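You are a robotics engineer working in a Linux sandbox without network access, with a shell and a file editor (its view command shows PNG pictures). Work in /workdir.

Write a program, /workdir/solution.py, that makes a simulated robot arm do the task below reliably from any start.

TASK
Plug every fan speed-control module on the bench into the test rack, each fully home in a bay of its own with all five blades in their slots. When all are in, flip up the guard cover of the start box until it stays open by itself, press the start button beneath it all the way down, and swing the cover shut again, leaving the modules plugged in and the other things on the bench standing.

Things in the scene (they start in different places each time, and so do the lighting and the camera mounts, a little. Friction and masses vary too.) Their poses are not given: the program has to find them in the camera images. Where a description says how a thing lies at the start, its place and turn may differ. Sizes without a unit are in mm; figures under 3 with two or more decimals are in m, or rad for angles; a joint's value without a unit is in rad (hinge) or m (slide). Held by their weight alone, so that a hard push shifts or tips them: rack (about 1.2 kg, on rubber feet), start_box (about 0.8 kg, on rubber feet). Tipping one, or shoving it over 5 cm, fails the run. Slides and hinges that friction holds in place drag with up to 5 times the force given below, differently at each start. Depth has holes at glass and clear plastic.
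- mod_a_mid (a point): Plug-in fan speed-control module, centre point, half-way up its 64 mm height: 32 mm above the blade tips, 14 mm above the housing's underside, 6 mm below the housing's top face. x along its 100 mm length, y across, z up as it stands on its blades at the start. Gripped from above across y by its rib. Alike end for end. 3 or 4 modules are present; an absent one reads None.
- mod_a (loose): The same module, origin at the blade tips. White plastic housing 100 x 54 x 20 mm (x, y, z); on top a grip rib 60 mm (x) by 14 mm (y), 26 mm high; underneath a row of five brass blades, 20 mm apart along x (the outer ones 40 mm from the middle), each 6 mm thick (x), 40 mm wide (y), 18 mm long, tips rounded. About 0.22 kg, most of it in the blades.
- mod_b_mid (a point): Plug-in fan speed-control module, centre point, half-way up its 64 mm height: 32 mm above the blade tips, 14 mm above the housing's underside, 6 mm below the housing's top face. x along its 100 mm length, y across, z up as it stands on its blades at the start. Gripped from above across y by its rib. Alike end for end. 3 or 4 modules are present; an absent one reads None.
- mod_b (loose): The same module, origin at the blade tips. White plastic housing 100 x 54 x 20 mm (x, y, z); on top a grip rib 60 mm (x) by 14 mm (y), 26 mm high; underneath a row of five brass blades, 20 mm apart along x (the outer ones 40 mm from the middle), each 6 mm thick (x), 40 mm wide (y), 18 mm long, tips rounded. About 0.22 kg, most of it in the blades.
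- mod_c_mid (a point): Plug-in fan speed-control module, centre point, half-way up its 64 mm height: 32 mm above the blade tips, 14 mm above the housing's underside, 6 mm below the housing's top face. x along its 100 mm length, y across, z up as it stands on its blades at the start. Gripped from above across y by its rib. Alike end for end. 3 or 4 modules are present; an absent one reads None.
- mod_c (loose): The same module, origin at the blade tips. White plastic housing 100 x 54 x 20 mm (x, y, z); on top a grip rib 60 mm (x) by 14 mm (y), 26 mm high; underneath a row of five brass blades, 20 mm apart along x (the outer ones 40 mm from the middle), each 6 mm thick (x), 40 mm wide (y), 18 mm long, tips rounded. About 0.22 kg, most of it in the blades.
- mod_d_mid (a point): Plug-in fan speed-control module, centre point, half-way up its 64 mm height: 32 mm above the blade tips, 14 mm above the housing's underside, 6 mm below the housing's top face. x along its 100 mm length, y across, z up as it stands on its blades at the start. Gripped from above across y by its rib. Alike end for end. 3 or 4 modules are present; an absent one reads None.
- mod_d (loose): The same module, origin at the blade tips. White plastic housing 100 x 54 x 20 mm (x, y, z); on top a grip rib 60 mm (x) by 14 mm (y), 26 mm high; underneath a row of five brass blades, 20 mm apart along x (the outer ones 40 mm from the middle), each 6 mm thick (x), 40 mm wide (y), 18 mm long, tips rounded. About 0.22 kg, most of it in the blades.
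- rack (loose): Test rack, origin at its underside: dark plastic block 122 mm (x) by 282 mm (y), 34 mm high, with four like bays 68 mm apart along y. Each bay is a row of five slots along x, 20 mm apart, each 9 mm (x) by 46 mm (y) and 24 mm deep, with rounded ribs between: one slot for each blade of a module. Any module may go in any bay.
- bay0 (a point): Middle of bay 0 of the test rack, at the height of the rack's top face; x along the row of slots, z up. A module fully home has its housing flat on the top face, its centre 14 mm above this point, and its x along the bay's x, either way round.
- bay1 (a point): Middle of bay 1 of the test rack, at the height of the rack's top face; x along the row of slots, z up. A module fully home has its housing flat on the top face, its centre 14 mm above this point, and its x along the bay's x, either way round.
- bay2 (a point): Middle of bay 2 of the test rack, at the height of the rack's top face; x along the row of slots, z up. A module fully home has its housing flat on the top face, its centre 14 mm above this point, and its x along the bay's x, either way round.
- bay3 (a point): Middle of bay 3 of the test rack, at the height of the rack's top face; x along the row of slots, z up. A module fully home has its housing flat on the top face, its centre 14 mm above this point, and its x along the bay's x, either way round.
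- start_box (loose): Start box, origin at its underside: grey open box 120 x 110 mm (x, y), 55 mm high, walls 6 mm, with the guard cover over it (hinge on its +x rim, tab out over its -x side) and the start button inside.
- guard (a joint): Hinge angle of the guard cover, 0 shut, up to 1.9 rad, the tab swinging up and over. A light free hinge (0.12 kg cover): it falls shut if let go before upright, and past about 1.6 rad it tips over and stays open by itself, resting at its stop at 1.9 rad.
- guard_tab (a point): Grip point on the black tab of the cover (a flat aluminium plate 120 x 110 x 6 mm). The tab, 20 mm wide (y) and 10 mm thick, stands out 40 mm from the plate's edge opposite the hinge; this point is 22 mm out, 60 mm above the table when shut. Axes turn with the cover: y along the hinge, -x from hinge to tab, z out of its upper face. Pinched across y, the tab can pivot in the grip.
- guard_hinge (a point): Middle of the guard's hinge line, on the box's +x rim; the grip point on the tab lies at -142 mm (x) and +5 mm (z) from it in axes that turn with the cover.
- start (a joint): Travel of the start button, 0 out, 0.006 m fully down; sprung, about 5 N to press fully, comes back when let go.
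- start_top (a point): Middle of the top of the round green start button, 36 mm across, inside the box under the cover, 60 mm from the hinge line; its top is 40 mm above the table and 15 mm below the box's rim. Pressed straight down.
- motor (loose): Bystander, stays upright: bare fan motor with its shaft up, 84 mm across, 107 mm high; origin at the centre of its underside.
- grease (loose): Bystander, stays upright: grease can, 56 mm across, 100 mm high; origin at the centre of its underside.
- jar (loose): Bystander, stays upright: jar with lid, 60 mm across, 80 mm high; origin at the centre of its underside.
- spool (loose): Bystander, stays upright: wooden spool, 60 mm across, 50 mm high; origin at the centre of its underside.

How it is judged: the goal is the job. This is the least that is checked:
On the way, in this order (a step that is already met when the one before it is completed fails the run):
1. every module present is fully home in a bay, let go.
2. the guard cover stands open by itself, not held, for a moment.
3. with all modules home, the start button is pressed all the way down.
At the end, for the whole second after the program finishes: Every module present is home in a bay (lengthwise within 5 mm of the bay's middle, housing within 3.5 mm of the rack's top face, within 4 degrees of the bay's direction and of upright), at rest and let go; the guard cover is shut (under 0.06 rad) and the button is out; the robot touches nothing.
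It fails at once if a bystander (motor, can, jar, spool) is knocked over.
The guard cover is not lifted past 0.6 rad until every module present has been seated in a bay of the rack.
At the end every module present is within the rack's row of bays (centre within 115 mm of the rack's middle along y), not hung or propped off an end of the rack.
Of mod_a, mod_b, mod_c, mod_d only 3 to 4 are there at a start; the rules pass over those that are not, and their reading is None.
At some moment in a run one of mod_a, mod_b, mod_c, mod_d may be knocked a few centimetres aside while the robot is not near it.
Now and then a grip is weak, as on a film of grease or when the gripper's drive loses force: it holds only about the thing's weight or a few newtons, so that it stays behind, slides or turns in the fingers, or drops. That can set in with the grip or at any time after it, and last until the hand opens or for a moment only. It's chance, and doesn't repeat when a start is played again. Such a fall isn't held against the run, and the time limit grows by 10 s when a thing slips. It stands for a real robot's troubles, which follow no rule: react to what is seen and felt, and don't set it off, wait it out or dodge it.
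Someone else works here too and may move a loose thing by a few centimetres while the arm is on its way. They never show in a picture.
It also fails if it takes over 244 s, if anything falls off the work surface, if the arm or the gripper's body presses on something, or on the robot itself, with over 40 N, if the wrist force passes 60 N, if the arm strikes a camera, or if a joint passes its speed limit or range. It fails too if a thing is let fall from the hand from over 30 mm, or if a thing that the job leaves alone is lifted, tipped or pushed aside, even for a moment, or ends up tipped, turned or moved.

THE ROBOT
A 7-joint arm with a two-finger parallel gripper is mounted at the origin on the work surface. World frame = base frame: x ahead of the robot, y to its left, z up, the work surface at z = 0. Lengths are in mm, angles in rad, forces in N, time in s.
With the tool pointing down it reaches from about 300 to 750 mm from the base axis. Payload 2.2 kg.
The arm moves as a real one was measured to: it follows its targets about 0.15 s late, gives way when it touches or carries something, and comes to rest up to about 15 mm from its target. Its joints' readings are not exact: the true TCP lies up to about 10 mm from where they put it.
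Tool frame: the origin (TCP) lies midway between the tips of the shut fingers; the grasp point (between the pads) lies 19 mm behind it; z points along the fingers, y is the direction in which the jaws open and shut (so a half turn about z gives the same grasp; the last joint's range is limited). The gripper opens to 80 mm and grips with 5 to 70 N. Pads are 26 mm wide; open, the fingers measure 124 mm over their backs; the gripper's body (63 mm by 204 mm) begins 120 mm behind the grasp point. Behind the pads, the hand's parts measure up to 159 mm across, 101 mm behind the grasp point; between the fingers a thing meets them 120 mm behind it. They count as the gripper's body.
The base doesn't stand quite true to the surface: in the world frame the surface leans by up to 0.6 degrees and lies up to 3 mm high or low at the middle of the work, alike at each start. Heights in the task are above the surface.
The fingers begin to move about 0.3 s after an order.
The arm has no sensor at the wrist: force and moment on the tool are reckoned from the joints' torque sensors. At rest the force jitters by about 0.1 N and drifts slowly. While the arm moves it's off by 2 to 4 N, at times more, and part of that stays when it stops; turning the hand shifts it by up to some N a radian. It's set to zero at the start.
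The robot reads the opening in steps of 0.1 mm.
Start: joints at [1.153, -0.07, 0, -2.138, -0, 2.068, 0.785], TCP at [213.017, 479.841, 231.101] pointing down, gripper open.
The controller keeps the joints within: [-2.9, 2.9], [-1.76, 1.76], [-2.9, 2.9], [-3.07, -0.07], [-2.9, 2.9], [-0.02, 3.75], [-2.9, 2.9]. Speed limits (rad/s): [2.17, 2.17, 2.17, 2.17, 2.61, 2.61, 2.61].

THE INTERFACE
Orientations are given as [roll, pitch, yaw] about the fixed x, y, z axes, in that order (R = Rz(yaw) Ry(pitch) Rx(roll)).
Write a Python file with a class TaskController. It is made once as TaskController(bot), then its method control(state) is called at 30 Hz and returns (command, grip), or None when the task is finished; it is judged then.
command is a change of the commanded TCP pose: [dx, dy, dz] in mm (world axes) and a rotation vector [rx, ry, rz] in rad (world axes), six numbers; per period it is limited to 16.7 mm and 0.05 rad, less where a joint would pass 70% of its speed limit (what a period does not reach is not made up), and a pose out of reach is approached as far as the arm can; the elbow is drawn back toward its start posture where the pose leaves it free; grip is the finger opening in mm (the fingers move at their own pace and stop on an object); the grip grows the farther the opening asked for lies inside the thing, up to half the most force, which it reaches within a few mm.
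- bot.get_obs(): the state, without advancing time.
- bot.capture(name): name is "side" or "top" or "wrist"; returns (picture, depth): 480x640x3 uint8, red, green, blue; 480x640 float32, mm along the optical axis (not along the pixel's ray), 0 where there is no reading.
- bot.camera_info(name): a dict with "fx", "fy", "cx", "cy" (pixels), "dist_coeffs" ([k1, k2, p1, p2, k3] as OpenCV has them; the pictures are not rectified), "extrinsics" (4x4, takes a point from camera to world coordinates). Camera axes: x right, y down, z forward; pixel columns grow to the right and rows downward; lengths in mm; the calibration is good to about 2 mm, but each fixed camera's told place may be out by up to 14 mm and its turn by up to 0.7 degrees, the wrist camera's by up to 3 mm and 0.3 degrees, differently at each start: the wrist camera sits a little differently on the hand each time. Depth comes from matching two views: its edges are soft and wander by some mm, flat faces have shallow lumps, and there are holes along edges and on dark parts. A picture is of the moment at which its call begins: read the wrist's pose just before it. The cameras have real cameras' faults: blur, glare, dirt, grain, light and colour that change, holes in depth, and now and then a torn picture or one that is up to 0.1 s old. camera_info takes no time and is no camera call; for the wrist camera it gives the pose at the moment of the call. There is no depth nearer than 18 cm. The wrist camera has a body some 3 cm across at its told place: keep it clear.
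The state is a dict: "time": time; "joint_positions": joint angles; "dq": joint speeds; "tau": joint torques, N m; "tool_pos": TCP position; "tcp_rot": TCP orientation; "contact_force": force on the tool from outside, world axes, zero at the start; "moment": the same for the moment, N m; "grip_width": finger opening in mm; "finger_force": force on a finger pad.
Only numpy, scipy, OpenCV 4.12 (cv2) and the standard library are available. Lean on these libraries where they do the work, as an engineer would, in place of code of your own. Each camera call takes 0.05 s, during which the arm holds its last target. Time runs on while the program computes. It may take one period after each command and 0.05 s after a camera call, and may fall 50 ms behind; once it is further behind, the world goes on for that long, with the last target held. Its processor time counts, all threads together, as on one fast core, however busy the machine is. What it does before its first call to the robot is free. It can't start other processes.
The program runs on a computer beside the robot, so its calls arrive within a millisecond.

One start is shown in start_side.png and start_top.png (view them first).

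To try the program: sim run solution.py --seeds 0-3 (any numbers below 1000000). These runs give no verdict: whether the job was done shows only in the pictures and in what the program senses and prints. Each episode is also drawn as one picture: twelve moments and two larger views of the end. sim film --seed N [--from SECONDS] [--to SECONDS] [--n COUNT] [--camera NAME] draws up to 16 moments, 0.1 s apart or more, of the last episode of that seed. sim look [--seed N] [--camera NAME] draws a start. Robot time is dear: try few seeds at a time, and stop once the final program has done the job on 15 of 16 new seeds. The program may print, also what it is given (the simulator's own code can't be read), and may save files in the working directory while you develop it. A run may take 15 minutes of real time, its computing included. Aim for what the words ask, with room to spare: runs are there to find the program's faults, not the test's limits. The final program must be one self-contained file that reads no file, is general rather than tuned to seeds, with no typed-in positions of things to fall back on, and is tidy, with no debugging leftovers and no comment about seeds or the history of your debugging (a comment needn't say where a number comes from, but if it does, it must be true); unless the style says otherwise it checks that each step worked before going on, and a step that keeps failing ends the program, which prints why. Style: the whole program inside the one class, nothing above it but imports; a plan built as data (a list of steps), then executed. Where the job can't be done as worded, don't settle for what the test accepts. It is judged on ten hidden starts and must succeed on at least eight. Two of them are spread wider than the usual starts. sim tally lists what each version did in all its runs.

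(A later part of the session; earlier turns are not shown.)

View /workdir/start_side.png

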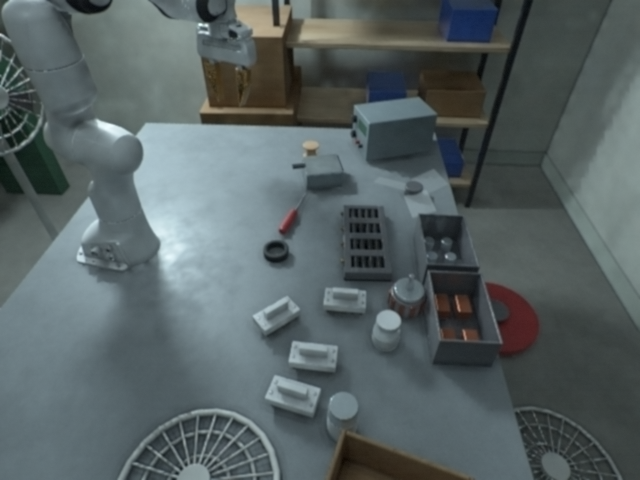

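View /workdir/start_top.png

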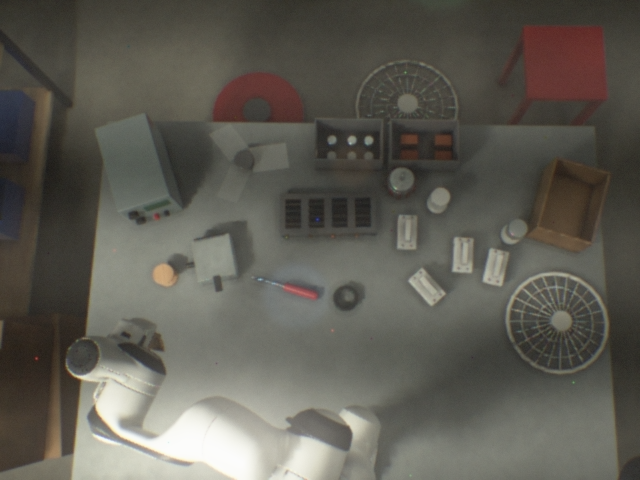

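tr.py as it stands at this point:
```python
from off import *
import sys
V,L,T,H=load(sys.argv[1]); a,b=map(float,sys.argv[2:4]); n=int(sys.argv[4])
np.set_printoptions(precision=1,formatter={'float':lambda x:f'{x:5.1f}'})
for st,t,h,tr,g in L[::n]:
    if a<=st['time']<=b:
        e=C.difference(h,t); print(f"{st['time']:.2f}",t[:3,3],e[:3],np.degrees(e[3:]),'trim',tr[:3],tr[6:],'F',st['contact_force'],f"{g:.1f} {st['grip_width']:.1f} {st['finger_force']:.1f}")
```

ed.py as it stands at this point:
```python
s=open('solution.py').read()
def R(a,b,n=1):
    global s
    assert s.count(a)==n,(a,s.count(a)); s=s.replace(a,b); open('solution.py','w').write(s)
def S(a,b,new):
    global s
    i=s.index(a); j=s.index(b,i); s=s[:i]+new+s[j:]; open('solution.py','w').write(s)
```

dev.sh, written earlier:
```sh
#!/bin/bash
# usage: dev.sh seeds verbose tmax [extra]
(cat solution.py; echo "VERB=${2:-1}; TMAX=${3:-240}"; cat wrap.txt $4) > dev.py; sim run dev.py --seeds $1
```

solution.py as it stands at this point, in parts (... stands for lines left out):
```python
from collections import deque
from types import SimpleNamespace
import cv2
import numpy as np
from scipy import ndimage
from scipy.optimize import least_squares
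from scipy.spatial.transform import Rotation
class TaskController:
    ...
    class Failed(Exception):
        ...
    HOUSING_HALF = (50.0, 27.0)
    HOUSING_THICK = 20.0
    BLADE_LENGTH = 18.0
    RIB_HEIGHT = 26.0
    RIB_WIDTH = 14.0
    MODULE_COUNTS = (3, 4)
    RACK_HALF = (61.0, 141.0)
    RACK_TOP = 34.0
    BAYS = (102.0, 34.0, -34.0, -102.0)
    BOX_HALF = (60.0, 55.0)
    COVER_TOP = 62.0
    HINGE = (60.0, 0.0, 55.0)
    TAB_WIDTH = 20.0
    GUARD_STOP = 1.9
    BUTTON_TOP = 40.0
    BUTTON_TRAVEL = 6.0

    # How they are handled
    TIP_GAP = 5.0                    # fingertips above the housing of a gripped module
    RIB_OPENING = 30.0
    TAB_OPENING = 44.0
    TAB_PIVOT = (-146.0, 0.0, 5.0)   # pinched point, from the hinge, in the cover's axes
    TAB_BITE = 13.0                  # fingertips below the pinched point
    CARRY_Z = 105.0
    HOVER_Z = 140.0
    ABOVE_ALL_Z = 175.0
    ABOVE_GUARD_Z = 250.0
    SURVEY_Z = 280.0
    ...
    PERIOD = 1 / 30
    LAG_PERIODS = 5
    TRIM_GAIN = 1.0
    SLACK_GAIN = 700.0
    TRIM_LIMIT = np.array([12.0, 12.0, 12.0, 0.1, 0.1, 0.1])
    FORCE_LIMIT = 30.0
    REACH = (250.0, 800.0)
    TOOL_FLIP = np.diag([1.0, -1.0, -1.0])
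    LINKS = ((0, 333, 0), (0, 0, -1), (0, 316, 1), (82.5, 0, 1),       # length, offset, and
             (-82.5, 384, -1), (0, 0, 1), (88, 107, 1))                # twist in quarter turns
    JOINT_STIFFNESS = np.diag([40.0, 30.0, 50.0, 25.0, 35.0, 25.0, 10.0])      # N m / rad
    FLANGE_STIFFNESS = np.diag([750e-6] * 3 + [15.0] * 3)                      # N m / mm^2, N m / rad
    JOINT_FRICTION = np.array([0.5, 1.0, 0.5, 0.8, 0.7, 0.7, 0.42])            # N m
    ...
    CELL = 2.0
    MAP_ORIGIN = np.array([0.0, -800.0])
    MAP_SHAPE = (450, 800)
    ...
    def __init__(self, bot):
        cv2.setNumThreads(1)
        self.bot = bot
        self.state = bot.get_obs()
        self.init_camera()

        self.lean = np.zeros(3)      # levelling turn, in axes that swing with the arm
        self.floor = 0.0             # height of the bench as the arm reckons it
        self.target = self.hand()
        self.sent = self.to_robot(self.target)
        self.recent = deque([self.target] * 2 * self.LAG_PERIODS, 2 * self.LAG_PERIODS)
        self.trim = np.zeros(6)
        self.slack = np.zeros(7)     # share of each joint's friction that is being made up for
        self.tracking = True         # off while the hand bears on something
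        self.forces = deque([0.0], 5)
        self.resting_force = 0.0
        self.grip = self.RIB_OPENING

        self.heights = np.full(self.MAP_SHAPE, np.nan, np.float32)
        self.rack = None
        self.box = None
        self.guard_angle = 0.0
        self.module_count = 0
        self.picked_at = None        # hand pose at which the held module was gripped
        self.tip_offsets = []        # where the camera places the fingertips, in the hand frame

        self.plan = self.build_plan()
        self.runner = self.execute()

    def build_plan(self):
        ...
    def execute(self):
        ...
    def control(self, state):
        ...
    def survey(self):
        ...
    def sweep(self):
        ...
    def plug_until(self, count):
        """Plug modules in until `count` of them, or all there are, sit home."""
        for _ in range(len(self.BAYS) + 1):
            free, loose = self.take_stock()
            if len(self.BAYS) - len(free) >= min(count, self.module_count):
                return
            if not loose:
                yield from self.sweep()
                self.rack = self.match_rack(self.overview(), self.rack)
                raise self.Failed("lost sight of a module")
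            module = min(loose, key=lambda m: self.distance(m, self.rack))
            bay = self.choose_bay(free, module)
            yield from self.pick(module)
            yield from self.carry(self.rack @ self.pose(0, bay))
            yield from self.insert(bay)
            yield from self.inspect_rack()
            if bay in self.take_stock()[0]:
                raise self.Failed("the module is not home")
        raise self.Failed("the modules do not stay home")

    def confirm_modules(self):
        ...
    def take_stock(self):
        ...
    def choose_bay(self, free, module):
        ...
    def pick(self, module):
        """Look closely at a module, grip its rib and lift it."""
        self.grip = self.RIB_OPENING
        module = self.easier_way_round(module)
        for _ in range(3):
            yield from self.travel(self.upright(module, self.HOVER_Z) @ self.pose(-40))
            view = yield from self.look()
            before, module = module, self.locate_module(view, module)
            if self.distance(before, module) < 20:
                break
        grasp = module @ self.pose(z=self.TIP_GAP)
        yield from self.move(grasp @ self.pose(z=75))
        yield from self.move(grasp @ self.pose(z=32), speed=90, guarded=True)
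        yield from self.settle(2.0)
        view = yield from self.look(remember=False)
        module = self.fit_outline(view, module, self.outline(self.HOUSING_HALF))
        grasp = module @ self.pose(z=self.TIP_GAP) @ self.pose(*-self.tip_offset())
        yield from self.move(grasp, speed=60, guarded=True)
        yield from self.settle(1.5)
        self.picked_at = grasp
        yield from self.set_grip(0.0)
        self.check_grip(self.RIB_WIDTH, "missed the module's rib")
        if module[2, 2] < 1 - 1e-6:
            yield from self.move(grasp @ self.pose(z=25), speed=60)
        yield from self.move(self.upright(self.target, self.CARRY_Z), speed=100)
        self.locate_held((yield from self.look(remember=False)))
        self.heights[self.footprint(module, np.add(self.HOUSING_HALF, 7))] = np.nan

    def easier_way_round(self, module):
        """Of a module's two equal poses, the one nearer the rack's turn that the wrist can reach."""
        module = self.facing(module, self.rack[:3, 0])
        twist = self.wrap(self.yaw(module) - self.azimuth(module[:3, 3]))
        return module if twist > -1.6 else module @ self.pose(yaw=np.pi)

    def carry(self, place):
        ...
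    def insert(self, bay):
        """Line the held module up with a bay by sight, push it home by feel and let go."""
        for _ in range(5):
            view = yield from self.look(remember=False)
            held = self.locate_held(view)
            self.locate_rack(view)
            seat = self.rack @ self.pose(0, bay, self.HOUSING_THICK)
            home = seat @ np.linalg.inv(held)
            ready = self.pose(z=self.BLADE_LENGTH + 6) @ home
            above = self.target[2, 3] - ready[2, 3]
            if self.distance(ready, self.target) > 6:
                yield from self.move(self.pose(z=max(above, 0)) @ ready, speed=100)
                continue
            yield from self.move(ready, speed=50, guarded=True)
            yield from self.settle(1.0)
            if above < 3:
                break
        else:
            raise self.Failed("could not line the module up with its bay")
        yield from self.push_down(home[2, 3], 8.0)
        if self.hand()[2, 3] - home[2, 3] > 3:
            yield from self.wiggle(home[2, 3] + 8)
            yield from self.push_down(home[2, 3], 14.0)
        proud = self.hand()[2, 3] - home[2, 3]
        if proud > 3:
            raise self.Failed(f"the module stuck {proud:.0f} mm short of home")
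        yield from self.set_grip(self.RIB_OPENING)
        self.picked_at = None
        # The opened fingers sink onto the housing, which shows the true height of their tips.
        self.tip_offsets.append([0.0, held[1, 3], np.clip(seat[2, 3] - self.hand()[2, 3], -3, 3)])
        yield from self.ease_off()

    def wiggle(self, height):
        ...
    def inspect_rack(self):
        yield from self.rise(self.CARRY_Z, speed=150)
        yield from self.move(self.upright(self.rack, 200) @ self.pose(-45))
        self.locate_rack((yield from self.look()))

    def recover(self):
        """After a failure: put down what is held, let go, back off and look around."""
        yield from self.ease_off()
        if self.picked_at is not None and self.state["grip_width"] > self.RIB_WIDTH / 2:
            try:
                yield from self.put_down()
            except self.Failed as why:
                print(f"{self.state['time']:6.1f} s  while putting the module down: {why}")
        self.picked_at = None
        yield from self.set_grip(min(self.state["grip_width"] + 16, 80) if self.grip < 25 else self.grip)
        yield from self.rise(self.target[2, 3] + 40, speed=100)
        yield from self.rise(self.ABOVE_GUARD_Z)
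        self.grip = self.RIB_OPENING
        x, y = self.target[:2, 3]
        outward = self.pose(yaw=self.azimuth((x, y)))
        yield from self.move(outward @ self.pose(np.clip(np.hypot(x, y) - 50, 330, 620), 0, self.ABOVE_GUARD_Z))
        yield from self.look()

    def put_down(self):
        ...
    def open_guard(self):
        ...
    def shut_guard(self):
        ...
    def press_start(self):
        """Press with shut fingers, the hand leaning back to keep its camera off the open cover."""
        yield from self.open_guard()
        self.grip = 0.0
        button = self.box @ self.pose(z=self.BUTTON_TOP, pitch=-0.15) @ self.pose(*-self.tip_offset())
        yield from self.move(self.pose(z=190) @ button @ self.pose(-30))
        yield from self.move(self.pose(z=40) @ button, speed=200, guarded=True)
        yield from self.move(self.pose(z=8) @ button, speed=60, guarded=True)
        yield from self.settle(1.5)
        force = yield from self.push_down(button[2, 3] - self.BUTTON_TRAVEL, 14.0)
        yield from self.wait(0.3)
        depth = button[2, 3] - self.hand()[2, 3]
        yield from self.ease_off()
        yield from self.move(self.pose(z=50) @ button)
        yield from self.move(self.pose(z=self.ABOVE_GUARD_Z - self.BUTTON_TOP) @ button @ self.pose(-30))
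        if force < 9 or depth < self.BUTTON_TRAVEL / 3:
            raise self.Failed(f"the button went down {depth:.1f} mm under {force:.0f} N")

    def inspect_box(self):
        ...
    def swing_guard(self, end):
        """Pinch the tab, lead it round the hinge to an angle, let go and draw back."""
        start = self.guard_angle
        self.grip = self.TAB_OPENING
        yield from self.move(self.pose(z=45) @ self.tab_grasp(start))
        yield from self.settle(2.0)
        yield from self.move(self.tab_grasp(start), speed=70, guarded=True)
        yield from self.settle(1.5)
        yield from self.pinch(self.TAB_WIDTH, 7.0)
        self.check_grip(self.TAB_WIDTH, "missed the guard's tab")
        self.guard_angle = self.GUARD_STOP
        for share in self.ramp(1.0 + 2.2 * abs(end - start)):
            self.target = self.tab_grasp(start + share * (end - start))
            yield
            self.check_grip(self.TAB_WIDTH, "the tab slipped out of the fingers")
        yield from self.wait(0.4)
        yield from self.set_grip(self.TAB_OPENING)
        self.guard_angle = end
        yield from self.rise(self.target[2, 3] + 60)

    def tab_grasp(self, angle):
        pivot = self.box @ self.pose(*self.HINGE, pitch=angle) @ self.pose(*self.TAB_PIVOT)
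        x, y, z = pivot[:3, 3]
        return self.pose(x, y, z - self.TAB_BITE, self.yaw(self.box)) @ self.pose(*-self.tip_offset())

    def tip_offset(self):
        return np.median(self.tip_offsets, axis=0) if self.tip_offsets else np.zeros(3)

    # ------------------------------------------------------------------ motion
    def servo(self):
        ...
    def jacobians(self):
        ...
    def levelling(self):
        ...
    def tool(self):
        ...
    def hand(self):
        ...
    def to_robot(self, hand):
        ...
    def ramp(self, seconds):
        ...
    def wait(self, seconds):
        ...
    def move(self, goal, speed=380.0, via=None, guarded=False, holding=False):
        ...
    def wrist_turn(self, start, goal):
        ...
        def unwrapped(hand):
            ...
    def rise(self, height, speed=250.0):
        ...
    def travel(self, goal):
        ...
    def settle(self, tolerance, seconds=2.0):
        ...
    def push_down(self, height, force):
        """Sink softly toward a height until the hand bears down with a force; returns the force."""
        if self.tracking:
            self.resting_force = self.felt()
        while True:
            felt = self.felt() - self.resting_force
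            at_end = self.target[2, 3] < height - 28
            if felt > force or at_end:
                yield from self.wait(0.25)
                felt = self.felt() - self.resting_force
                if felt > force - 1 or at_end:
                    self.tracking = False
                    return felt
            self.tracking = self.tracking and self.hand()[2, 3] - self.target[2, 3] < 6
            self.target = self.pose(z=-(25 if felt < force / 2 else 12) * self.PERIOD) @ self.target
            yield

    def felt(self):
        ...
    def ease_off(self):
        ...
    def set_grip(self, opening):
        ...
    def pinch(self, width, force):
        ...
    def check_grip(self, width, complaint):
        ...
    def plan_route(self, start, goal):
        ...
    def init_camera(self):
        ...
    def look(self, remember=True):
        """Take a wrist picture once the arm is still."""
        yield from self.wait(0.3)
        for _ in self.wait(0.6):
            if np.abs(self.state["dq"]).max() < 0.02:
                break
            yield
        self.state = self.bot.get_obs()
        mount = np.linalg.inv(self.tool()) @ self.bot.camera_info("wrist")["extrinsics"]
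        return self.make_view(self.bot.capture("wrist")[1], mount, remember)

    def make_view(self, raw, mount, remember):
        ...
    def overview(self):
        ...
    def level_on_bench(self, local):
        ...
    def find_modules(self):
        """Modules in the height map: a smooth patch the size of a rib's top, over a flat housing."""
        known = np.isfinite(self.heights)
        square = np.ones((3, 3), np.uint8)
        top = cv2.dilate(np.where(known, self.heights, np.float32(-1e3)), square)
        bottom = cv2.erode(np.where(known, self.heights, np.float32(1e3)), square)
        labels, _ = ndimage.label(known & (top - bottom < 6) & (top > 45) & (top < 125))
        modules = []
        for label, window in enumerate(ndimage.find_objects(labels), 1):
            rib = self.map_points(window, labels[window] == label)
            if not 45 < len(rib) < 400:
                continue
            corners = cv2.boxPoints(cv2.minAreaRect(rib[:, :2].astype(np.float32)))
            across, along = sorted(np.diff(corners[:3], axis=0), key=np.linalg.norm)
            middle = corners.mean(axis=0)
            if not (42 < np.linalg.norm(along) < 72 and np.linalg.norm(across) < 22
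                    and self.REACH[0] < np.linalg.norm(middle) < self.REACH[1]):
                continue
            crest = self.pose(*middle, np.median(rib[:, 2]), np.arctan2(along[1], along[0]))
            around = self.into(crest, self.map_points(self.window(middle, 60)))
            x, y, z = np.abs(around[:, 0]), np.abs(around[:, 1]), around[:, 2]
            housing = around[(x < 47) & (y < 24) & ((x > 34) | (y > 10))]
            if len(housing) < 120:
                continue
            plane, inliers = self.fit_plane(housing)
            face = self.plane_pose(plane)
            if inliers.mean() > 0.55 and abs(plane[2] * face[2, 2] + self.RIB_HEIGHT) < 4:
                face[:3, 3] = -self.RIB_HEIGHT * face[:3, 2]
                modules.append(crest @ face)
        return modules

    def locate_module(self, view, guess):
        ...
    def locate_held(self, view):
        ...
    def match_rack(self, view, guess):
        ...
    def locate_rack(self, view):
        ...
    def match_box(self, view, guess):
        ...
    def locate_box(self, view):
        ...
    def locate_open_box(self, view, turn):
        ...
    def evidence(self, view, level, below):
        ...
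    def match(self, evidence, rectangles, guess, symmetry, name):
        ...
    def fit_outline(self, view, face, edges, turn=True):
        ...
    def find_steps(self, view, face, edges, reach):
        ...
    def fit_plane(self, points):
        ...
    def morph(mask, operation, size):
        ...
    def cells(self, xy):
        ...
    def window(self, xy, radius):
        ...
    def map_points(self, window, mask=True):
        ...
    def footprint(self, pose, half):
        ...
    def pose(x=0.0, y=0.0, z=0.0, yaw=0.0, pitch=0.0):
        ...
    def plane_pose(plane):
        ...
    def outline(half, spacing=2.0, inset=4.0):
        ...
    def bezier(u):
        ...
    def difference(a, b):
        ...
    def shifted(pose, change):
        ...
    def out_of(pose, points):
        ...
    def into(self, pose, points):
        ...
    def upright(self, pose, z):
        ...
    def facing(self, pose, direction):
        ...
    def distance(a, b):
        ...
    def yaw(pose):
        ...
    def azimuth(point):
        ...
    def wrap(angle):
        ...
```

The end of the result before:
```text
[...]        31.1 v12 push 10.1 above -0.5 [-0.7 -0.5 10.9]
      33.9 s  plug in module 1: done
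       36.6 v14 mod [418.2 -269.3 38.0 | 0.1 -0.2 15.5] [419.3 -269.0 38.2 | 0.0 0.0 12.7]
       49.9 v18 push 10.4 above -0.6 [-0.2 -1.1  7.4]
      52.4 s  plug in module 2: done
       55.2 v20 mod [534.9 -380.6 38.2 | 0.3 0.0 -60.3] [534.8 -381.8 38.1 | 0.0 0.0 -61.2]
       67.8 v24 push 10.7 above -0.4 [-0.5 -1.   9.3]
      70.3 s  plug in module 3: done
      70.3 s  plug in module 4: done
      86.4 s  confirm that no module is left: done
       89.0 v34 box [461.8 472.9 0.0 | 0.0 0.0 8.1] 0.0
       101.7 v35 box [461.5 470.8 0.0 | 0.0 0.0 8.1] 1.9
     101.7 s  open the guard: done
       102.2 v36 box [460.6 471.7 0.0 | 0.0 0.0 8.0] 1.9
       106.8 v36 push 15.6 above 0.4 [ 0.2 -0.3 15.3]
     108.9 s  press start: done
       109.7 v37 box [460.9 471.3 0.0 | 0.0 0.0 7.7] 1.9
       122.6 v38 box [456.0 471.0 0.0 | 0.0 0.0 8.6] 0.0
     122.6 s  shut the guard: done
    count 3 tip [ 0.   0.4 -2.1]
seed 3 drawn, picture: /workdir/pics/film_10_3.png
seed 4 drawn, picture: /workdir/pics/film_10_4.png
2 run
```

```bash
cd /workdir; python3 tr.py d/r19142_57e9.pk 117.2 119 2 | cut -c1-50,140-; python3 tr.py d/r19142_dd5d.pk 105 107 2| cut -c1-50,140-;  python3 tr.py d/r19142_dd5d.pk 113 121 6| cut -c1-50,140-; python3 tr.py d/r19142_57e9.pk 21.5 23.3 2| cut -c1-50,140-; sim film --seed 4 --from 104 --to 122 --n 12; sim tally
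```

View /workdir/pics/film_10_3.png

```text
117.21 [416.3 374.5  40.2] [ -0.3  -0.4   4.8] [    0.1  -1.2   0.2] 0.0 0.5 0.0
117.28 [416.3 374.5  38.6] [ -0.2  -0.4   5.6] [    0.1  -1.1   0.2] 0.0 0.5 0.0
117.34 [416.3 374.5  36.9] [ -0.3  -0.5   5.7] [    0.5  -1.3   0.0] 0.0 0.5 0.0
117.41 [416.3 374.5  35.2] [ -0.3  -0.5   5.4] [    0.8  -0.8  -0.3] 0.0 0.5 0.0
117.47 [416.3 374.5  33.6] [ -0.2  -0.4   5.1] [    0.1  -1.5   1.4] 0.0 0.5 0.8
117.54 [416.3 374.5  31.9] [ -0.1  -0.3   5.3] [    0.0  -1.6   1.8] 0.0 0.5 1.1
117.61 [416.3 374.5  30.2] [ -0.1  -0.3   5.9] [   -0.1  -1.5   2.7] 0.0 0.5 1.4
117.67 [416.3 374.5  28.6] [ -0.1  -0.3   6.7] [   -0.2  -1.5   3.4] 0.0 0.5 1.6
117.74 [416.3 374.5  26.9] [ -0.1  -0.3   7.5] [   -0.2  -1.6   3.8] 0.0 0.5 1.8
117.81 [416.3 374.5  25.2] [ -0.1  -0.2   8.1] [   -0.3  -2.0   4.1] 0.0 0.5 2.1
117.88 [416.3 374.5  23.6] [ -0.1  -0.2   8.6] [   -0.5  -2.2   4.3] 0.0 0.5 2.4
117.94 [416.3 374.5  21.9] [  0.0  -0.1   9.3] [   -1.7  -2.8   7.8] 0.0 0.5 4.2
118.01 [416.3 374.5  21.1] [  0.1  -0.2   9.9] [   -2.0  -2.9   8.7] 0.0 0.5 4.5
118.08 [416.3 374.5  20.3] [  0.0  -0.1  10.6] [   -1.9  -3.0   9.2] 0.0 0.5 4.7
118.14 [416.3 374.5  19.5] [ -0.0  -0.2  11.3] [   -2.1  -3.4   9.5] 0.0 0.5 5.1
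118.21 [416.3 374.5  18.7] [  0.0  -0.2  12.0] [   -2.4  -3.3  10.4] 0.0 0.5 5.5
118.28 [416.3 374.5  17.9] [  0.0  -0.2  12.6] [   -2.4  -3.4  11.0] 0.0 0.5 5.8
118.34 [416.3 374.5  17.1] [  0.0  -0.1  13.3] [   -2.5  -3.4  12.0] 0.0 0.5 6.1
118.41 [416.3 374.5  16.3] [  0.0  -0.2  14.0] [   -2.8  -3.7  12.9] 0.0 0.5 6.5
118.47 [416.3 374.5  16.3] [  0.0  -0.2  13.9] [   -3.0  -3.7  13.6] 0.0 0.5 6.8
118.54 [416.3 374.5  16.3] [  0.0  -0.1  13.8] [   -3.0  -3.8  14.3] 0.0 0.5 7.1
118.61 [416.3 374.5  16.3] [  0.0  -0.1  13.8] [   -3.1  -3.9  14.4] 0.0 0.5 7.2
118.67 [416.3 374.5  16.3] [  0.0  -0.1  13.8] [   -3.1  -3.8  14.4] 0.0 0.5 7.2
118.74 [416.3 374.5  16.3] [  0.1  -0.1  13.8] [   -3.1  -3.7  14.5] 0.0 0.5 7.1
118.81 [416.3 374.5  16.3] [  0.1  -0.1  13.8] [   -3.1  -3.8  14.5] 0.0 0.5 7.1
118.88 [416.3 374.5  16.3] [  0.1  -0.1  13.8] [   -3.3  -3.8  14.5] 0.0 0.5 7.2
118.94 [416.3 374.5  16.3] [  0.1  -0.2  13.7] [   -3.2  -3.8  14.5] 0.0 0.5 7.2
105.01 [460.4 471.2  50.1] [ -0.8  -0.7  -1.7] [    0.9   2.8  -0.5] 0.0 0.5 0.0
105.08 [460.4 471.2  50.1] [ -0.5  -0.5  -1.4] [    0.8   3.2  -0.7] 0.0 0.5 0.0
105.14 [460.4 471.2  50.1] [ -0.2  -0.1  -1.0] [    0.8   3.5  -0.5] 0.0 0.5 0.0
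105.21 [460.4 471.2  48.4] [  0.2   0.3   1.2] [    1.2   3.6  -0.8] 0.0 0.5 0.0
105.28 [460.4 471.2  46.8] [  0.6   0.6   3.2] [    1.1   3.8  -0.6] 0.0 0.5 0.0
105.34 [460.4 471.2  45.1] [  0.6   0.6   4.9] [    0.8   3.5  -0.6] 0.0 0.5 0.0
105.41 [460.4 471.2  43.4] [  0.5   0.3   5.9] [    1.1   3.2  -0.3] 0.0 0.5 0.0
105.47 [460.4 471.2  41.8] [  0.2  -0.2   6.1] [    1.5   3.5  -0.6] 0.0 0.5 0.0
105.54 [460.4 471.2  40.1] [  0.0  -0.4   5.8] [ -  1.1   4.4  -0.2] 0.0 0.5 0.0
105.61 [460.4 471.2  38.4] [ -0.0  -0.5   5.4] [ -  1.7   4.0   1.8] 0.0 0.5 0.8
105.67 [460.4 471.2  36.8] [  0.1  -0.4   5.7] [ -  1.4   3.4   2.7] 0.0 0.5 1.2
105.74 [460.4 471.2  35.1] [  0.1  -0.4   6.4] [ -  1.4   3.0   3.1] 0.0 0.5 1.4
105.81 [460.4 471.2  33.4] [  0.1  -0.3   7.3] [ -  1.1   2.6   3.8] 0.0 0.5 1.6
105.88 [460.4 471.2  31.8] [  0.1  -0.3   8.1] [ -  0.8   2.3   4.4] 0.0 0.5 1.8
105.94 [460.4 471.2  30.1] [  0.1  -0.3   8.8] [ -  0.6   2.1   5.0] 0.0 0.5 2.1
106.01 [460.4 471.2  28.4] [  0.1  -0.3   9.2] [ - -0.3   1.9   5.4] 0.0 0.5 2.4
106.08 [460.4 471.2  26.8] [  0.2  -0.2  10.3] [ - -1.7   0.7  10.3] 0.0 0.5 4.8
106.14 [460.4 471.2  26.0] [  0.2  -0.2  11.1] [ - -1.8   0.3  10.3] 0.0 0.5 4.8
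106.21 [460.4 471.2  25.2] [  0.2  -0.3  11.9] [ - -1.6   0.6  10.5] 0.0 0.5 4.8
106.28 [460.4 471.2  24.4] [  0.1  -0.3  12.5] [ - -1.6   0.6  11.6] 0.0 0.5 5.3
106.34 [460.4 471.2  23.6] [  0.1  -0.3  13.3] [ - -1.7   0.7  11.9] 0.0 0.5 5.5
106.41 [460.4 471.2  22.8] [  0.1  -0.3  14.0] [ - -1.8   0.5  12.8] 0.0 0.5 5.9
106.47 [460.4 471.2  22.0] [  0.1  -0.3  14.7] [ - -2.0   0.4  13.4] 0.0 0.5 6.3
106.54 [460.4 471.2  21.2] [  0.1  -0.3  15.4] [ - -2.0   0.1  14.0] 0.0 0.5 6.6
106.61 [460.4 471.2  21.2] [  0.1  -0.3  15.3] [ - -2.4  -0.3  14.8] 0.0 0.5 7.0
106.67 [460.4 471.2  21.2] [  0.1  -0.3  15.3] [ - -2.5  -0.2  15.2] 0.0 0.5 7.3
106.74 [460.4 471.2  21.2] [  0.1  -0.3  15.3] [ - -2.4  -0.2  15.2] 0.0 0.5 7.3
106.81 [460.4 471.2  21.2] [  0.1  -0.3  15.3] [ - -2.7  -0.0  15.1] 0.0 0.5 7.2
106.88 [460.4 471.2  21.2] [  0.1  -0.3  15.3] [ - -2.6  -0.0  15.2] 0.0 0.5 7.2
106.94 [460.4 471.2  21.2] [  0.1  -0.3  15.3] [ - -2.7  -0.0  15.1] 0.0 0.5 7.2
113.12 [571.8 485.8 180.7] [ -1.0   0.3   0.3] [    0.4   2.6  -0.5] 19.5 42.8 0.0
113.33 [571.8 485.8 180.7] [ -0.8   0.3   0.4] [    0.6   2.9  -0.4] 19.5 24.9 0.0
113.53 [571.8 485.8 180.7] [ -0.8   1.0   0.4] [    0.3   3.1  -0.8] 19.5 19.7 2.5
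113.72 [571.8 485.8 180.7] [ -0.5   0.9   0.4] [   -0.2   3.9  -0.6] 19.2 19.5 2.9
113.92 [571.8 485.8 180.7] [ -0.3   0.9   0.3] [   -0.5   4.5  -0.7] 18.8 19.5 3.1
114.12 [571.8 485.8 180.7] [ -0.3   0.9   0.3] [   -0.6   4.4  -0.7] 18.4 19.2 5.3
114.33 [571.8 485.8 180.7] [ -0.3   0.9   0.3] [   -0.7   4.4  -0.6] 18.1 18.9 7.6
114.53 [571.8 485.8 180.7] [ -0.3   0.9   0.3] [   -0.6   4.5  -0.6] 18.1 18.5 10.0
114.72 [571.1 485.7 181.0] [  0.5   1.0   0.0] [   -0.6   4.6  -0.6] 18.1 18.4 11.0
114.92 [568.2 485.3 182.0] [  3.5   1.4  -1.1] [   -0.5   4.4  -0.3] 18.1 18.4 11.1
115.12 [563.2 484.6 183.7] [  8.1   2.1  -2.6] [    0.3   4.4  -0.6] 18.1 18.4 11.1
115.33 [556.4 483.7 185.6] [ 10.9   2.5  -3.3] [    1.4   5.0  -1.8] 18.1 18.4 11.1
115.53 [547.7 482.5 187.6] [ 13.2   2.8  -3.6] [ -  2.3   4.0  -1.8] 18.1 18.4 11.3
115.72 [537.5 481.2 189.2] [ 15.8   3.2  -3.6] [ -  3.6   2.7  -2.1] 18.1 18.4 11.4
115.92 [525.8 479.6 190.1] [ 17.0   3.3  -3.0] [ -  2.9   3.5  -3.3] 18.1 18.4 11.4
116.12 [512.9 477.8 190.0] [ 17.4   3.2  -2.2] [ -  3.2   3.2  -2.9] 18.1 18.4 11.4
116.33 [499.2 476.0 188.6] [ 18.0   3.2  -1.1] [ -  3.5   3.1  -1.8] 18.1 18.4 11.3
116.53 [484.8 474.1 185.7] [ 18.3   3.1   0.1] [ -  4.1   2.7  -2.7] 18.1 18.4 11.3
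116.72 [470.3 472.1 181.2] [ 18.2   3.0   1.5] [ -  3.3   3.0  -2.8] 18.1 18.4 11.1
116.92 [456.0 470.2 175.0] [ 17.9   2.9   2.9] [ -  4.3   2.5  -2.3] 18.1 18.4 11.0
117.12 [442.3 468.3 167.1] [ 17.0   2.8   4.9] [ -  4.2   3.7  -1.5] 18.1 18.4 10.9
117.33 [429.4 466.6 157.8] [ 15.8   2.6   6.7] [ -  4.4   3.1  -2.0] 18.1 18.4 10.8
117.53 [417.8 465.0 147.2] [ 14.5   2.4   8.0] [ -  4.3   4.0  -1.0] 18.1 18.4 10.7
117.72 [407.6 463.7 135.7] [ 12.9   2.3   9.1] [    4.6   3.2  -0.6] 18.1 18.4 10.6
117.92 [399.0 462.5 123.7] [ 11.1   2.0   9.9] [    4.6   4.5  -0.6] 18.1 18.4 10.4
118.12 [391.9 461.5 111.5] [  9.5   1.8  10.4] [    4.6   3.6  -1.2] 18.1 18.4 10.3
118.33 [386.4 460.8  99.6] [  7.8   1.3  11.0] [    4.0   4.7  -0.3] 18.1 18.4 10.1
118.53 [382.4 460.3  88.3] [  6.0   0.8  11.4] [    3.2   3.7   0.4] 18.1 18.4 10.0
118.72 [379.5 459.9  78.0] [  4.8   0.7  10.7] [    3.1   3.3   0.9] 18.1 18.3 9.9
118.92 [377.7 459.6  69.0] [  3.8   0.7   9.6] [    3.9   4.1   0.7] 18.1 18.3 9.7
119.12 [376.6 459.5  61.6] [  3.1   0.7   8.4] [    4.6   3.6  -0.3] 18.1 18.3 9.7
119.33 [376.1 459.4  56.0] [  2.6   0.7   6.8] [    4.7   3.3  -0.7] 18.1 18.3 9.6
119.53 [375.8 459.4  52.5] [  2.3   0.7   5.0] [    5.1   3.3  -0.0] 18.1 18.3 9.6
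119.72 [375.8 459.4  51.3] [  2.1   0.8   2.8] [    5.6   3.5   0.2] 18.1 18.3 9.6
119.92 [375.8 459.4  51.3] [  1.8   0.7   1.7] [    5.8   3.9   0.6] 18.1 18.3 9.6
120.12 [375.8 459.4  51.3] [  1.8   0.7   1.6] [    6.2   3.9   0.5] 18.1 18.3 9.6
120.33 [375.8 459.4  51.3] [  1.6   0.7   1.4] [    6.2   3.7   0.7] 44.0 18.3 9.6
120.53 [375.8 459.4  51.3] [  0.9   0.3   1.1] [    2.6   2.9   0.0] 44.0 21.8 0.0
120.72 [375.8 459.4  51.3] [ -5.4  -0.6  -2.2] [ -  1.2   3.4  -0.7] 44.0 40.4 0.0
120.92 [375.8 459.4  51.3] [ -4.7  -1.2  -2.4] [ -  0.8   3.8  -0.3] 44.0 44.0 0.0
21.53 [683.2 -102.9  50.5] [ -0.3  -0.3  -7.1] [ - -1.2  -0.7  -0.9] 0.0 11.8 35.0
21.60 [683.2 -102.9  55.4] [ -0.1  -0.3 -11.9] [ - -1.1  -0.7  -3.6] 0.0 11.8 35.0
21.67 [683.2 -102.9  61.2] [  0.6  -0.3 -16.8] [ - -0.8  -0.5  -4.4] 0.0 11.8 35.0
21.73 [683.2 -102.9  67.5] [  1.7  -0.5 -20.6] [ -  0.2  -0.2  -4.2] 0.0 11.8 35.0
21.80 [683.2 -102.9  74.1] [  2.8  -0.8 -22.4] [ -  0.3  -0.2  -4.4] 0.0 11.8 35.0
21.87 [683.2 -102.9  80.7] [  3.5  -1.2 -22.5] [ -  0.4   0.1  -4.6] 0.0 11.8 35.0
21.93 [683.2 -102.9  87.0] [  3.9  -1.6 -21.2] [ - -0.3  -0.8  -4.5] 0.0 11.8 35.0
22.00 [683.2 -102.9  92.7] [  3.8  -1.9 -19.1] [ -  0.2  -0.3  -5.3] 0.0 11.8 35.0
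22.07 [683.2 -102.9  97.7] [  3.4  -2.0 -16.6] [ -  0.0  -0.3  -5.1] 0.0 11.8 35.0
22.13 [683.2 -102.9 101.6] [  2.9  -2.1 -13.6] [ - -0.4  -1.3  -4.4] 0.0 11.8 35.0
22.20 [683.2 -102.9 104.1] [  2.4  -2.0 -10.3] [ - -0.2  -0.7  -3.5] 0.0 11.8 35.0
22.27 [683.2 -102.9 105.0] [  2.0  -2.1  -6.6] [ -  0.3  -0.2  -3.7] 0.0 11.8 35.0
22.33 [683.2 -102.9 105.0] [  1.6  -2.0  -3.2] [ -  0.1   0.5  -2.9] 0.0 11.8 35.0
22.40 [683.2 -102.9 105.0] [  1.3  -2.0  -1.2] [ - -0.4   0.1  -3.2] 0.0 11.8 35.0
22.47 [683.2 -102.9 105.0] [  1.0  -2.0  -0.7] [ - -0.5   0.1  -3.4] 0.0 11.8 35.0
22.53 [683.2 -102.9 105.0] [  0.6  -1.9  -0.8] [ - -0.3  -0.3  -3.7] 0.0 11.8 35.0
22.60 [683.2 -102.9 105.0] [  0.5  -1.7  -0.9] [ - -0.4  -0.3  -3.8] 0.0 11.8 35.0
22.67 [683.2 -102.9 105.0] [  0.5  -1.5  -0.9] [ - -0.3  -0.4  -3.7] 0.0 11.8 35.0
22.73 [683.2 -102.9 105.0] [  0.5  -1.2  -1.0] [ - -0.2  -0.3  -3.4] 0.0 11.8 35.0
22.80 [683.2 -102.9 105.0] [  0.5  -1.0  -1.0] [ - -0.1  -0.1  -3.6] 0.0 11.8 35.0
22.87 [683.2 -102.9 105.0] [  0.5  -0.8  -1.1] [ - -0.1  -0.1  -3.8] 0.0 11.8 35.0
22.93 [683.2 -102.9 105.0] [  0.5  -0.7  -1.1] [ -  0.2  -0.2  -3.7] 0.0 11.8 35.0
23.05 [682.5 -102.0 105.0] [  1.2  -1.4  -1.3] [ -  0.4  -0.3  -3.6] 0.0 11.8 35.0
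23.12 [680.7 -99.5 105.0] [  3.0  -3.9  -1.3] [ -0 0.4  -0.2  -2.8] 0.0 12.1 19.2
23.18 [677.7 -95.5 105.0] [  6.0  -7.7  -1.3] [ -0 0.3  -0.2  -2.6] 0.0 9.8 17.9
23.25 [677.7 -95.5 105.0] [  6.1  -6.8  -0.8] [  0 0.9  -0.3  -1.1] 20.9 2.4 0.0
picture: /workdir/pics/part_0_4.png
version 1, probe.py: 2 runs, on seeds 1-2; peak wrist force 2 N, highest fall 0 mm, largest shift of a thing to be left alone 0 mm
version 2, dev.py: 1 runs, on seeds 1; peak wrist force 10 N, highest fall 18 mm, largest shift of a thing to be left alone 0 mm
version 3, dev.py: 2 runs, on seeds 1-2; peak wrist force 60 N, highest fall 0 mm, largest shift of a thing to be left alone 0 mm
version 4, dev.py: 1 runs, on seeds 2; peak wrist force 0 N, highest fall 0 mm, largest shift of a thing to be left alone 0 mm
version 5, dev.py: 2 runs, on seeds 1-2; peak wrist force 11 N, highest fall 0 mm, largest shift of a thing to be left alone 0 mm
version 6, dev.py: 2 runs, on seeds 3-4; peak wrist force 15 N, highest fall 35 mm, largest shift of a thing to be left alone 0 mm
The program as it stands hasn't run.
```

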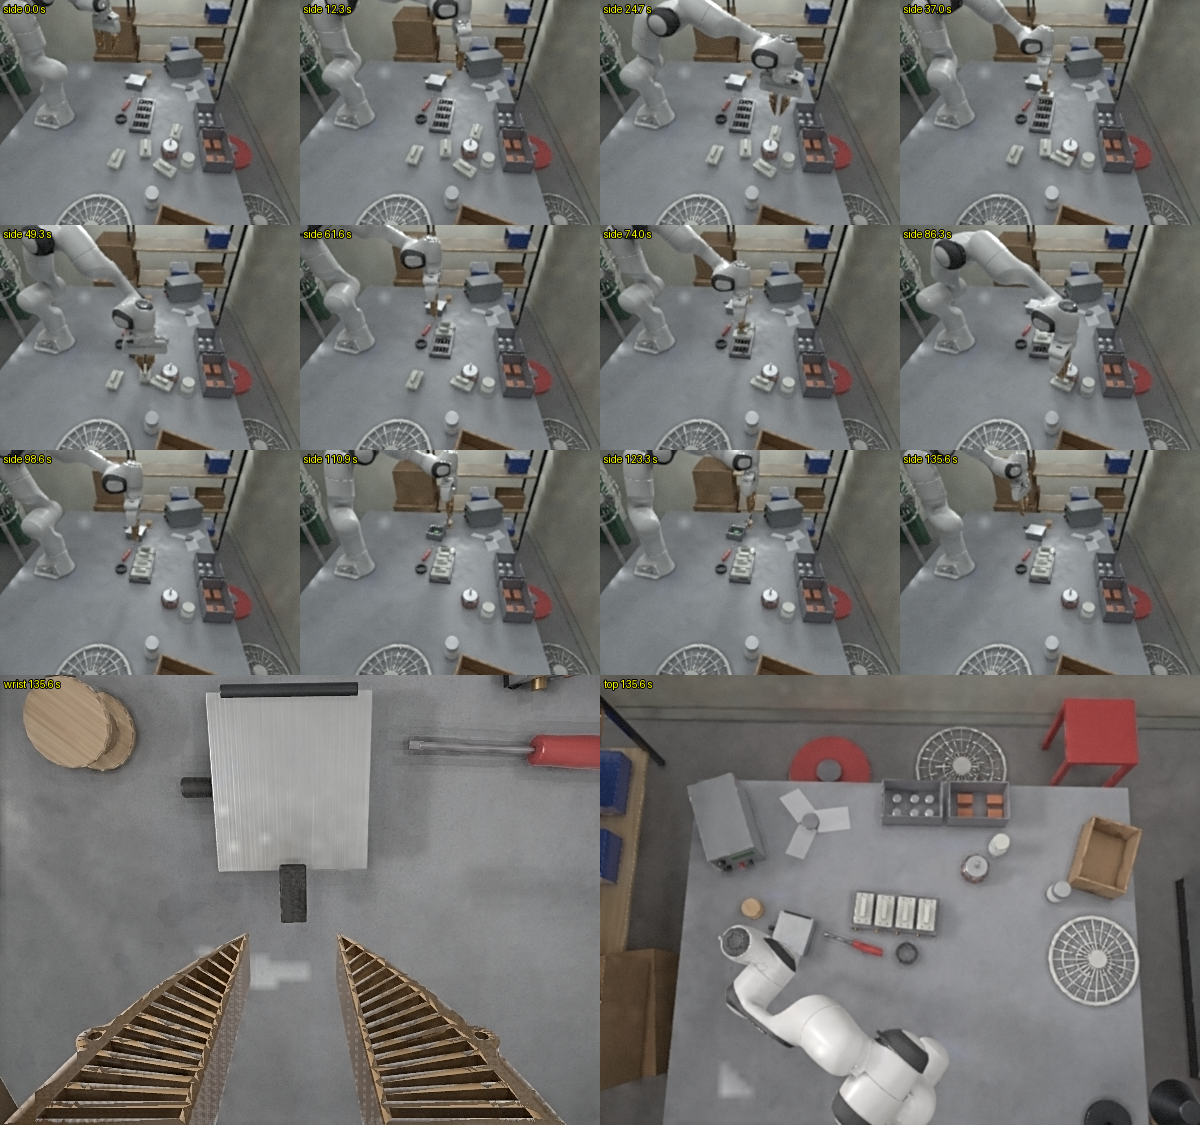

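```bash
cd /workdir; python3 - <<'E'
from ed import *
R('''np.arctan2(along[1], along[0]))
''','''np.arctan2(along[1], along[0]))
            crest = crest @ self.plane_pose(self.fit_plane(self.into(crest, rib))[0])
''')
R('''        for _ in range(len(self.BAYS) + 1):
            free, loose''','''        for _ in range(len(self.BAYS) + 1):
            if self.rack_in_doubt:
                yield from self.inspect_rack()
            free, loose''')
R('''        self.box = None
''','''        self.rack_in_doubt = False
        self.box = None
''')
R('''        self.locate_rack((yield from self.look()))
''','''        self.locate_rack((yield from self.look()))
        self.rack_in_doubt = False
''')
R('''        yield from self.ease_off()
        if self.picked_at''','''        self.rack_in_doubt = True
        yield from self.ease_off()
        if self.picked_at''')
R('''        grasp = module @ self.pose(z=self.TIP_GAP)
''','''        grasp = self.rib_grasp(module)
''')
R('''        grasp = module @ self.pose(z=self.TIP_GAP) @ self.pose(*-self.tip_offset())
''','''        grasp = self.rib_grasp(module)
        if np.linalg.norm(self.into(grasp, self.target[:3, 3])[:2]) > 3:
            yield from self.move(grasp @ self.pose(z=32), speed=60)
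            yield from self.settle(2.0)
''')
R('''    def easier_way_round''','''    def rib_grasp(self, module):
        """The hand square to the rib, though leaning no more than is safe among the other things."""
        lean = np.cross([0, 0, 1], module[:3, 2])
        excess = max(0.0, np.arccos(min(module[2, 2], 1.0)) - self.MAX_LEAN)
        middle = self.shifted(module @ self.pose(z=self.RIB_HEIGHT / 2),
                              np.r_[0, 0, 0, -excess * lean / max(np.linalg.norm(lean), 1e-6)])
        return middle @ self.pose(z=self.TIP_GAP - self.RIB_HEIGHT / 2) @ self.pose(*-self.tip_offset())

    def easier_way_round''')
R("    RIB_OPENING =","    MAX_LEAN = 0.45\n    RIB_OPENING =")
R("TIP_GAP = 5.0 ","TIP_GAP = 4.0 ")
S("        force = yield from self.push_down(button","        yield from self.ease_off()\n        yield from self.move(self.pose(z=50)",'''        touched_at = self.hand()[2, 3]
        for _ in self.push_down(button[2, 3] - self.BUTTON_TRAVEL, 14.0):
            if self.state["finger_force"] < 0.3:
                touched_at = self.hand()[2, 3]
            yield
        yield from self.wait(0.3)
        stroke, force = touched_at - self.hand()[2, 3], self.felt() - self.resting_force
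''')
R('''        if force < 9 or depth < self.BUTTON_TRAVEL / 3:
            raise self.Failed(f"the button went down {depth:.1f}''','''        if force < 10 or not self.BUTTON_TRAVEL - 0.5 < stroke < 2 * self.BUTTON_TRAVEL:
            raise self.Failed(f"the button went down {stroke:.1f}''')
R("self.tab_grasp(start + share * (end - start))","self.tab_grasp(start, share * (end - start))")
R('''    def tab_grasp(self, angle):
        pivot = self.box @ self.pose(*self.HINGE, pitch=angle) @ self.pose(*self.TAB_PIVOT)
        x, y, z = pivot[:3, 3]
''','''    def tab_grasp(self, angle, swung=0.0):
        """The upright hand on the tab, pinched at a guard angle and since swung by another."""
        cover = self.box @ self.pose(*self.HINGE, pitch=angle + swung)
        x, y, z = self.out_of(cover, np.subtract(self.TAB_PIVOT, [self.TAB_CREEP * swung, 0, 0]))
''')
R("    CARRY_Z =","    TAB_CREEP = 2.0                  # mm per radian that the pinch rolls along the pivoting tab\n    CARRY_Z =")
R('''        self.state = self.bot.get_obs()
        mount''','''        self.state = self.bot.get_obs()
        shortfall = self.difference(self.sent, self.tool())
        if np.linalg.norm(shortfall[:3]) > 28 or np.linalg.norm(shortfall[3:]) > 0.13:
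            self.sent, self.trim = self.tool(), np.zeros(6)     # the arm dropped part of a command
        mount''')
R("bears down with a force; returns the force.","bears down with a force.")
R("                    return felt\n","                    return\n")
w=open('wrap.txt').read()
w=w.replace("r=yield from super().push_down(h,F,*a,**k);","yield from super().push_down(h,F,*a,**k); r=s.felt()-s.resting_force;")
w=w.replace("s.P('mod',f(g),f(r))","Q=s.into(r,s.map_points(s.window(r[:2,3],130))); Q=Q[(Q[:,2]>8)&((abs(Q[:,0])>38)|(abs(Q[:,1])>14))]; cl=np.hypot(np.maximum(abs(Q[:,0])-13,0),np.maximum(abs(Q[:,1])-15-.42*(Q[:,2]-4),0)); s.P('mod',f(g),f(r),'clear',np.sort(cl)[3].round() if len(cl)>3 else '-')")
w+='''    def plan_route(s,a,b):
        r=super().plan_route(a,b)
        if r is None: print('NO LOW ROUTE',s.state['time'])
        return r
    def set_grip(s,o):
        F=s.state['contact_force']; yield from super().set_grip(o)
        if o==s.TAB_OPENING: s.P('tabforce',np.round((F-s.state['contact_force'])@s.box[:3,:3],1))
'''
open('wrap.txt','w').write(w)
E
cat > inj.txt <<'E'
    faults=None
    def insert(s,bay):
        if s.faults is None: s.faults=[(0,-14,0),None,(-70,0,.3),None,(10,-10,.5),None,(0,-42,0),None] if s.module_count==4 and s.rack[0,3]>580 else [(-60,-20,1.2),None,(5,-25,0.1),None,(20,-112,0.3),None,(75,0,0),None]
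        x=s.faults.pop(0) if s.faults else None
        if x is None: yield from super().insert(bay); return
        T=s.rack@s.pose(x[0],bay+x[1],yaw=x[2])
        yield from s.move(s.upright(T,105),speed=100); yield from s.move(s.upright(T,81),speed=50); yield from s.settle(2)
        yield from s.set_grip(60); s.picked_at=None; s.grip=30
        raise s.Failed(f'INJECT {x}')
E
./dev.sh 5-6 1 240 inj.txt | grep -vE ' (settle|rack) '
```

```text
seed 5: ran (184.97 s, 1.9 s of it while the program computed)
  peaks (forces smoothed over 0.04 s; joint_speed as a share of its limit): {'wrist_N': 28.73, 'joint_speed': 0.55}; upsets: ['mod_c knocked at 50.3 s']
  printed:
    d/r19583_63f0.pk
      14.1 s  survey the bench: done
       18.6 v7 mod [503.1 -269.1 37.9 | -0.2 -0.0 24.8] [505.2 -265.7 38.3 | 0.0 0.0 22.7] clear 91.0
       24.6 v9 held [1.2 -0.1 -4.4 | 0.0 -1.0 -0.0] 11.7 35.0
      30.1 s  plug in module 1, try 1: INJECT (-60, -20, 1.2)
       37.4 v12 mod [541.4 120.2 37.9 | 0.4 -0.2 76.0] [540.9 123.4 38.2 | 0.0 0.0 74.9] clear 106.0
       42.1 v14 held [0.5 -0.1 -4.5 | -0.0 -1.0 -0.0] 11.7 35.0
       45.1 v15 held [0.6 -0.1 -4.5 | 0.0 -0.9 0.0] 11.7 35.0
       46.6 v16 held [0.5 -0.2 -4.6 | -0.0 -1.1 0.0] 11.7 35.0
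       48.8 v16 push 11.2 above -0.4 [0.2 0.8 9.7]
      51.5 s  plug in module 1: done
       54.4 v18 mod [624.2 -294.9 38.2 | -0.0 -0.1 -103.0] [622.3 -294.7 38.2 | 0.0 0.0 -103.2] clear 60.0
       60.1 v20 held [-0.6 -0.4 -6.2 | -0.0 -0.8 -0.0] 11.6 35.0
      66.2 s  plug in module 2, try 1: INJECT (5, -25, 0.1)
       71.8 v23 mod [629.0 94.6 72.5 | -0.1 -0.1 -11.3] [630.1 95.3 72.7 | 0.0 0.0 -9.8] clear -
       75.9 v25 held [0.1 -0.4 -5.4 | 0.0 -1.1 -0.0] 11.6 35.0
       76.8 v26 held [0.2 -0.4 -5.1 | 0.0 -0.5 0.0] 11.6 35.0
       79.3 v27 held [0.2 -0.4 -5.3 | -0.0 -0.9 0.0] 11.6 35.0
       81.3 v27 push 10.2 above -0.4 [-0.3  0.5  9.2]
      84.0 s  plug in module 2: done
       87.5 v29 mod [417.4 -385.6 37.8 | 0.9 -0.5 71.6] [436.0 -411.0 38.3 | 0.0 0.0 66.5] clear 47.0
       88.9 v30 mod [436.0 -411.0 38.3 | 0.0 0.0 66.5] [437.0 -411.1 38.3 | 0.0 0.0 66.8] clear 47.0
       94.0 v32 held [-1.2 -0.1 -6.0 | -0.0 -1.1 0.0] 11.6 35.0
     103.0 s  plug in module 3, try 1: INJECT (20, -112, 0.3)
     122.1 s  plug in module 3, try 2: lost sight of a module
     141.6 s  plug in module 3, try 3: lost sight of a module
     161.3 s  plug in module 3, try 4: lost sight of a module
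     180.8 s  plug in module 3, try 5: lost sight of a module
    Stopping: could not plug in module 3: lost sight of a module
    count 3 tip [ 0.  -0.3 -0.7]
seed 6: ran (178.42 s, 1.76 s of it while the program computed)
  peaks (forces smoothed over 0.04 s; joint_speed as a share of its limit): {'wrist_N': 10.09, 'joint_speed': 0.46}; upsets: ['mod_a knocked at 17.7 s']
  printed:
    d/r19583_d978.pk
      14.1 s  survey the bench: done
       18.1 v7 mod [675.2 -136.4 38.0 | -0.3 -0.0 18.4] [678.2 -135.1 38.2 | 0.0 0.0 19.0] clear 46.0
       23.5 v9 held [1.3 -0.3 -5.0 | -0.0 -0.6 0.0] 11.8 35.0
      28.7 s  plug in module 1, try 1: INJECT (-60, -20, 1.2)
       36.8 v12 mod [396.8 -354.0 37.6 | -0.4 0.2 -27.7] [414.4 -295.5 38.1 | 0.0 0.0 -25.8] clear 113.0
       38.3 v13 mod [414.4 -295.5 38.1 | 0.0 0.0 -25.8] [414.8 -294.2 38.0 | 0.0 0.0 -25.9] clear 113.0
       43.4 v15 held [0.7 -0.4 -3.5 | -0.0 -0.9 0.0] 11.8 35.0
       47.3 v16 held [0.8 -0.5 -3.5 | -0.0 -0.6 0.0] 11.8 35.0
       49.3 v17 held [0.9 -0.3 -3.4 | 0.0 -0.6 -0.0] 11.8 35.0
       51.4 v17 push 10.5 above -0.3 [-0.7 -1.2 10.5]
      54.1 s  plug in module 1: done
       57.2 v19 mod [528.3 -404.5 38.0 | -0.0 0.0 -69.4] [528.1 -405.4 38.1 | 0.0 0.0 -66.0] clear 35.0
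       62.5 v21 held [0.1 -0.3 -2.5 | 0.0 -0.3 -0.0] 11.8 35.0
      68.1 s  plug in module 2, try 1: INJECT (5, -25, 0.1)
       73.8 v24 mod [632.2 126.4 72.3 | -0.1 -0.0 -3.4] [634.3 126.8 72.5 | 0.0 0.0 -2.6] clear 70.0
       78.0 v26 held [0.1 -0.4 -2.8 | 0.0 -0.7 -0.0] 11.8 35.0
       78.8 v27 held [0.0 -0.6 -2.6 | -0.0 -0.5 0.0] 11.8 35.0
       80.4 v28 held [0.2 -0.6 -2.6 | 0.0 -0.5 0.0] 11.8 35.0
       82.4 v28 push 10.1 above -0.4 [-0.5  0.4 10.5]
      85.1 s  plug in module 2: done
      99.3 s  plug in module 3, try 1: lost sight of a module
     118.0 s  plug in module 3, try 2: lost sight of a module
     136.8 s  plug in module 3, try 3: lost sight of a module
     155.6 s  plug in module 3, try 4: lost sight of a module
     174.3 s  plug in module 3, try 5: lost sight of a module
    Stopping: could not plug in module 3: lost sight of a module
    count 3 tip [ 0.  -0.4  2.5]
seed 5 drawn, picture: /workdir/pics/film_12_5.png
seed 6 drawn, picture: /workdir/pics/film_12_6.png
2 run
```

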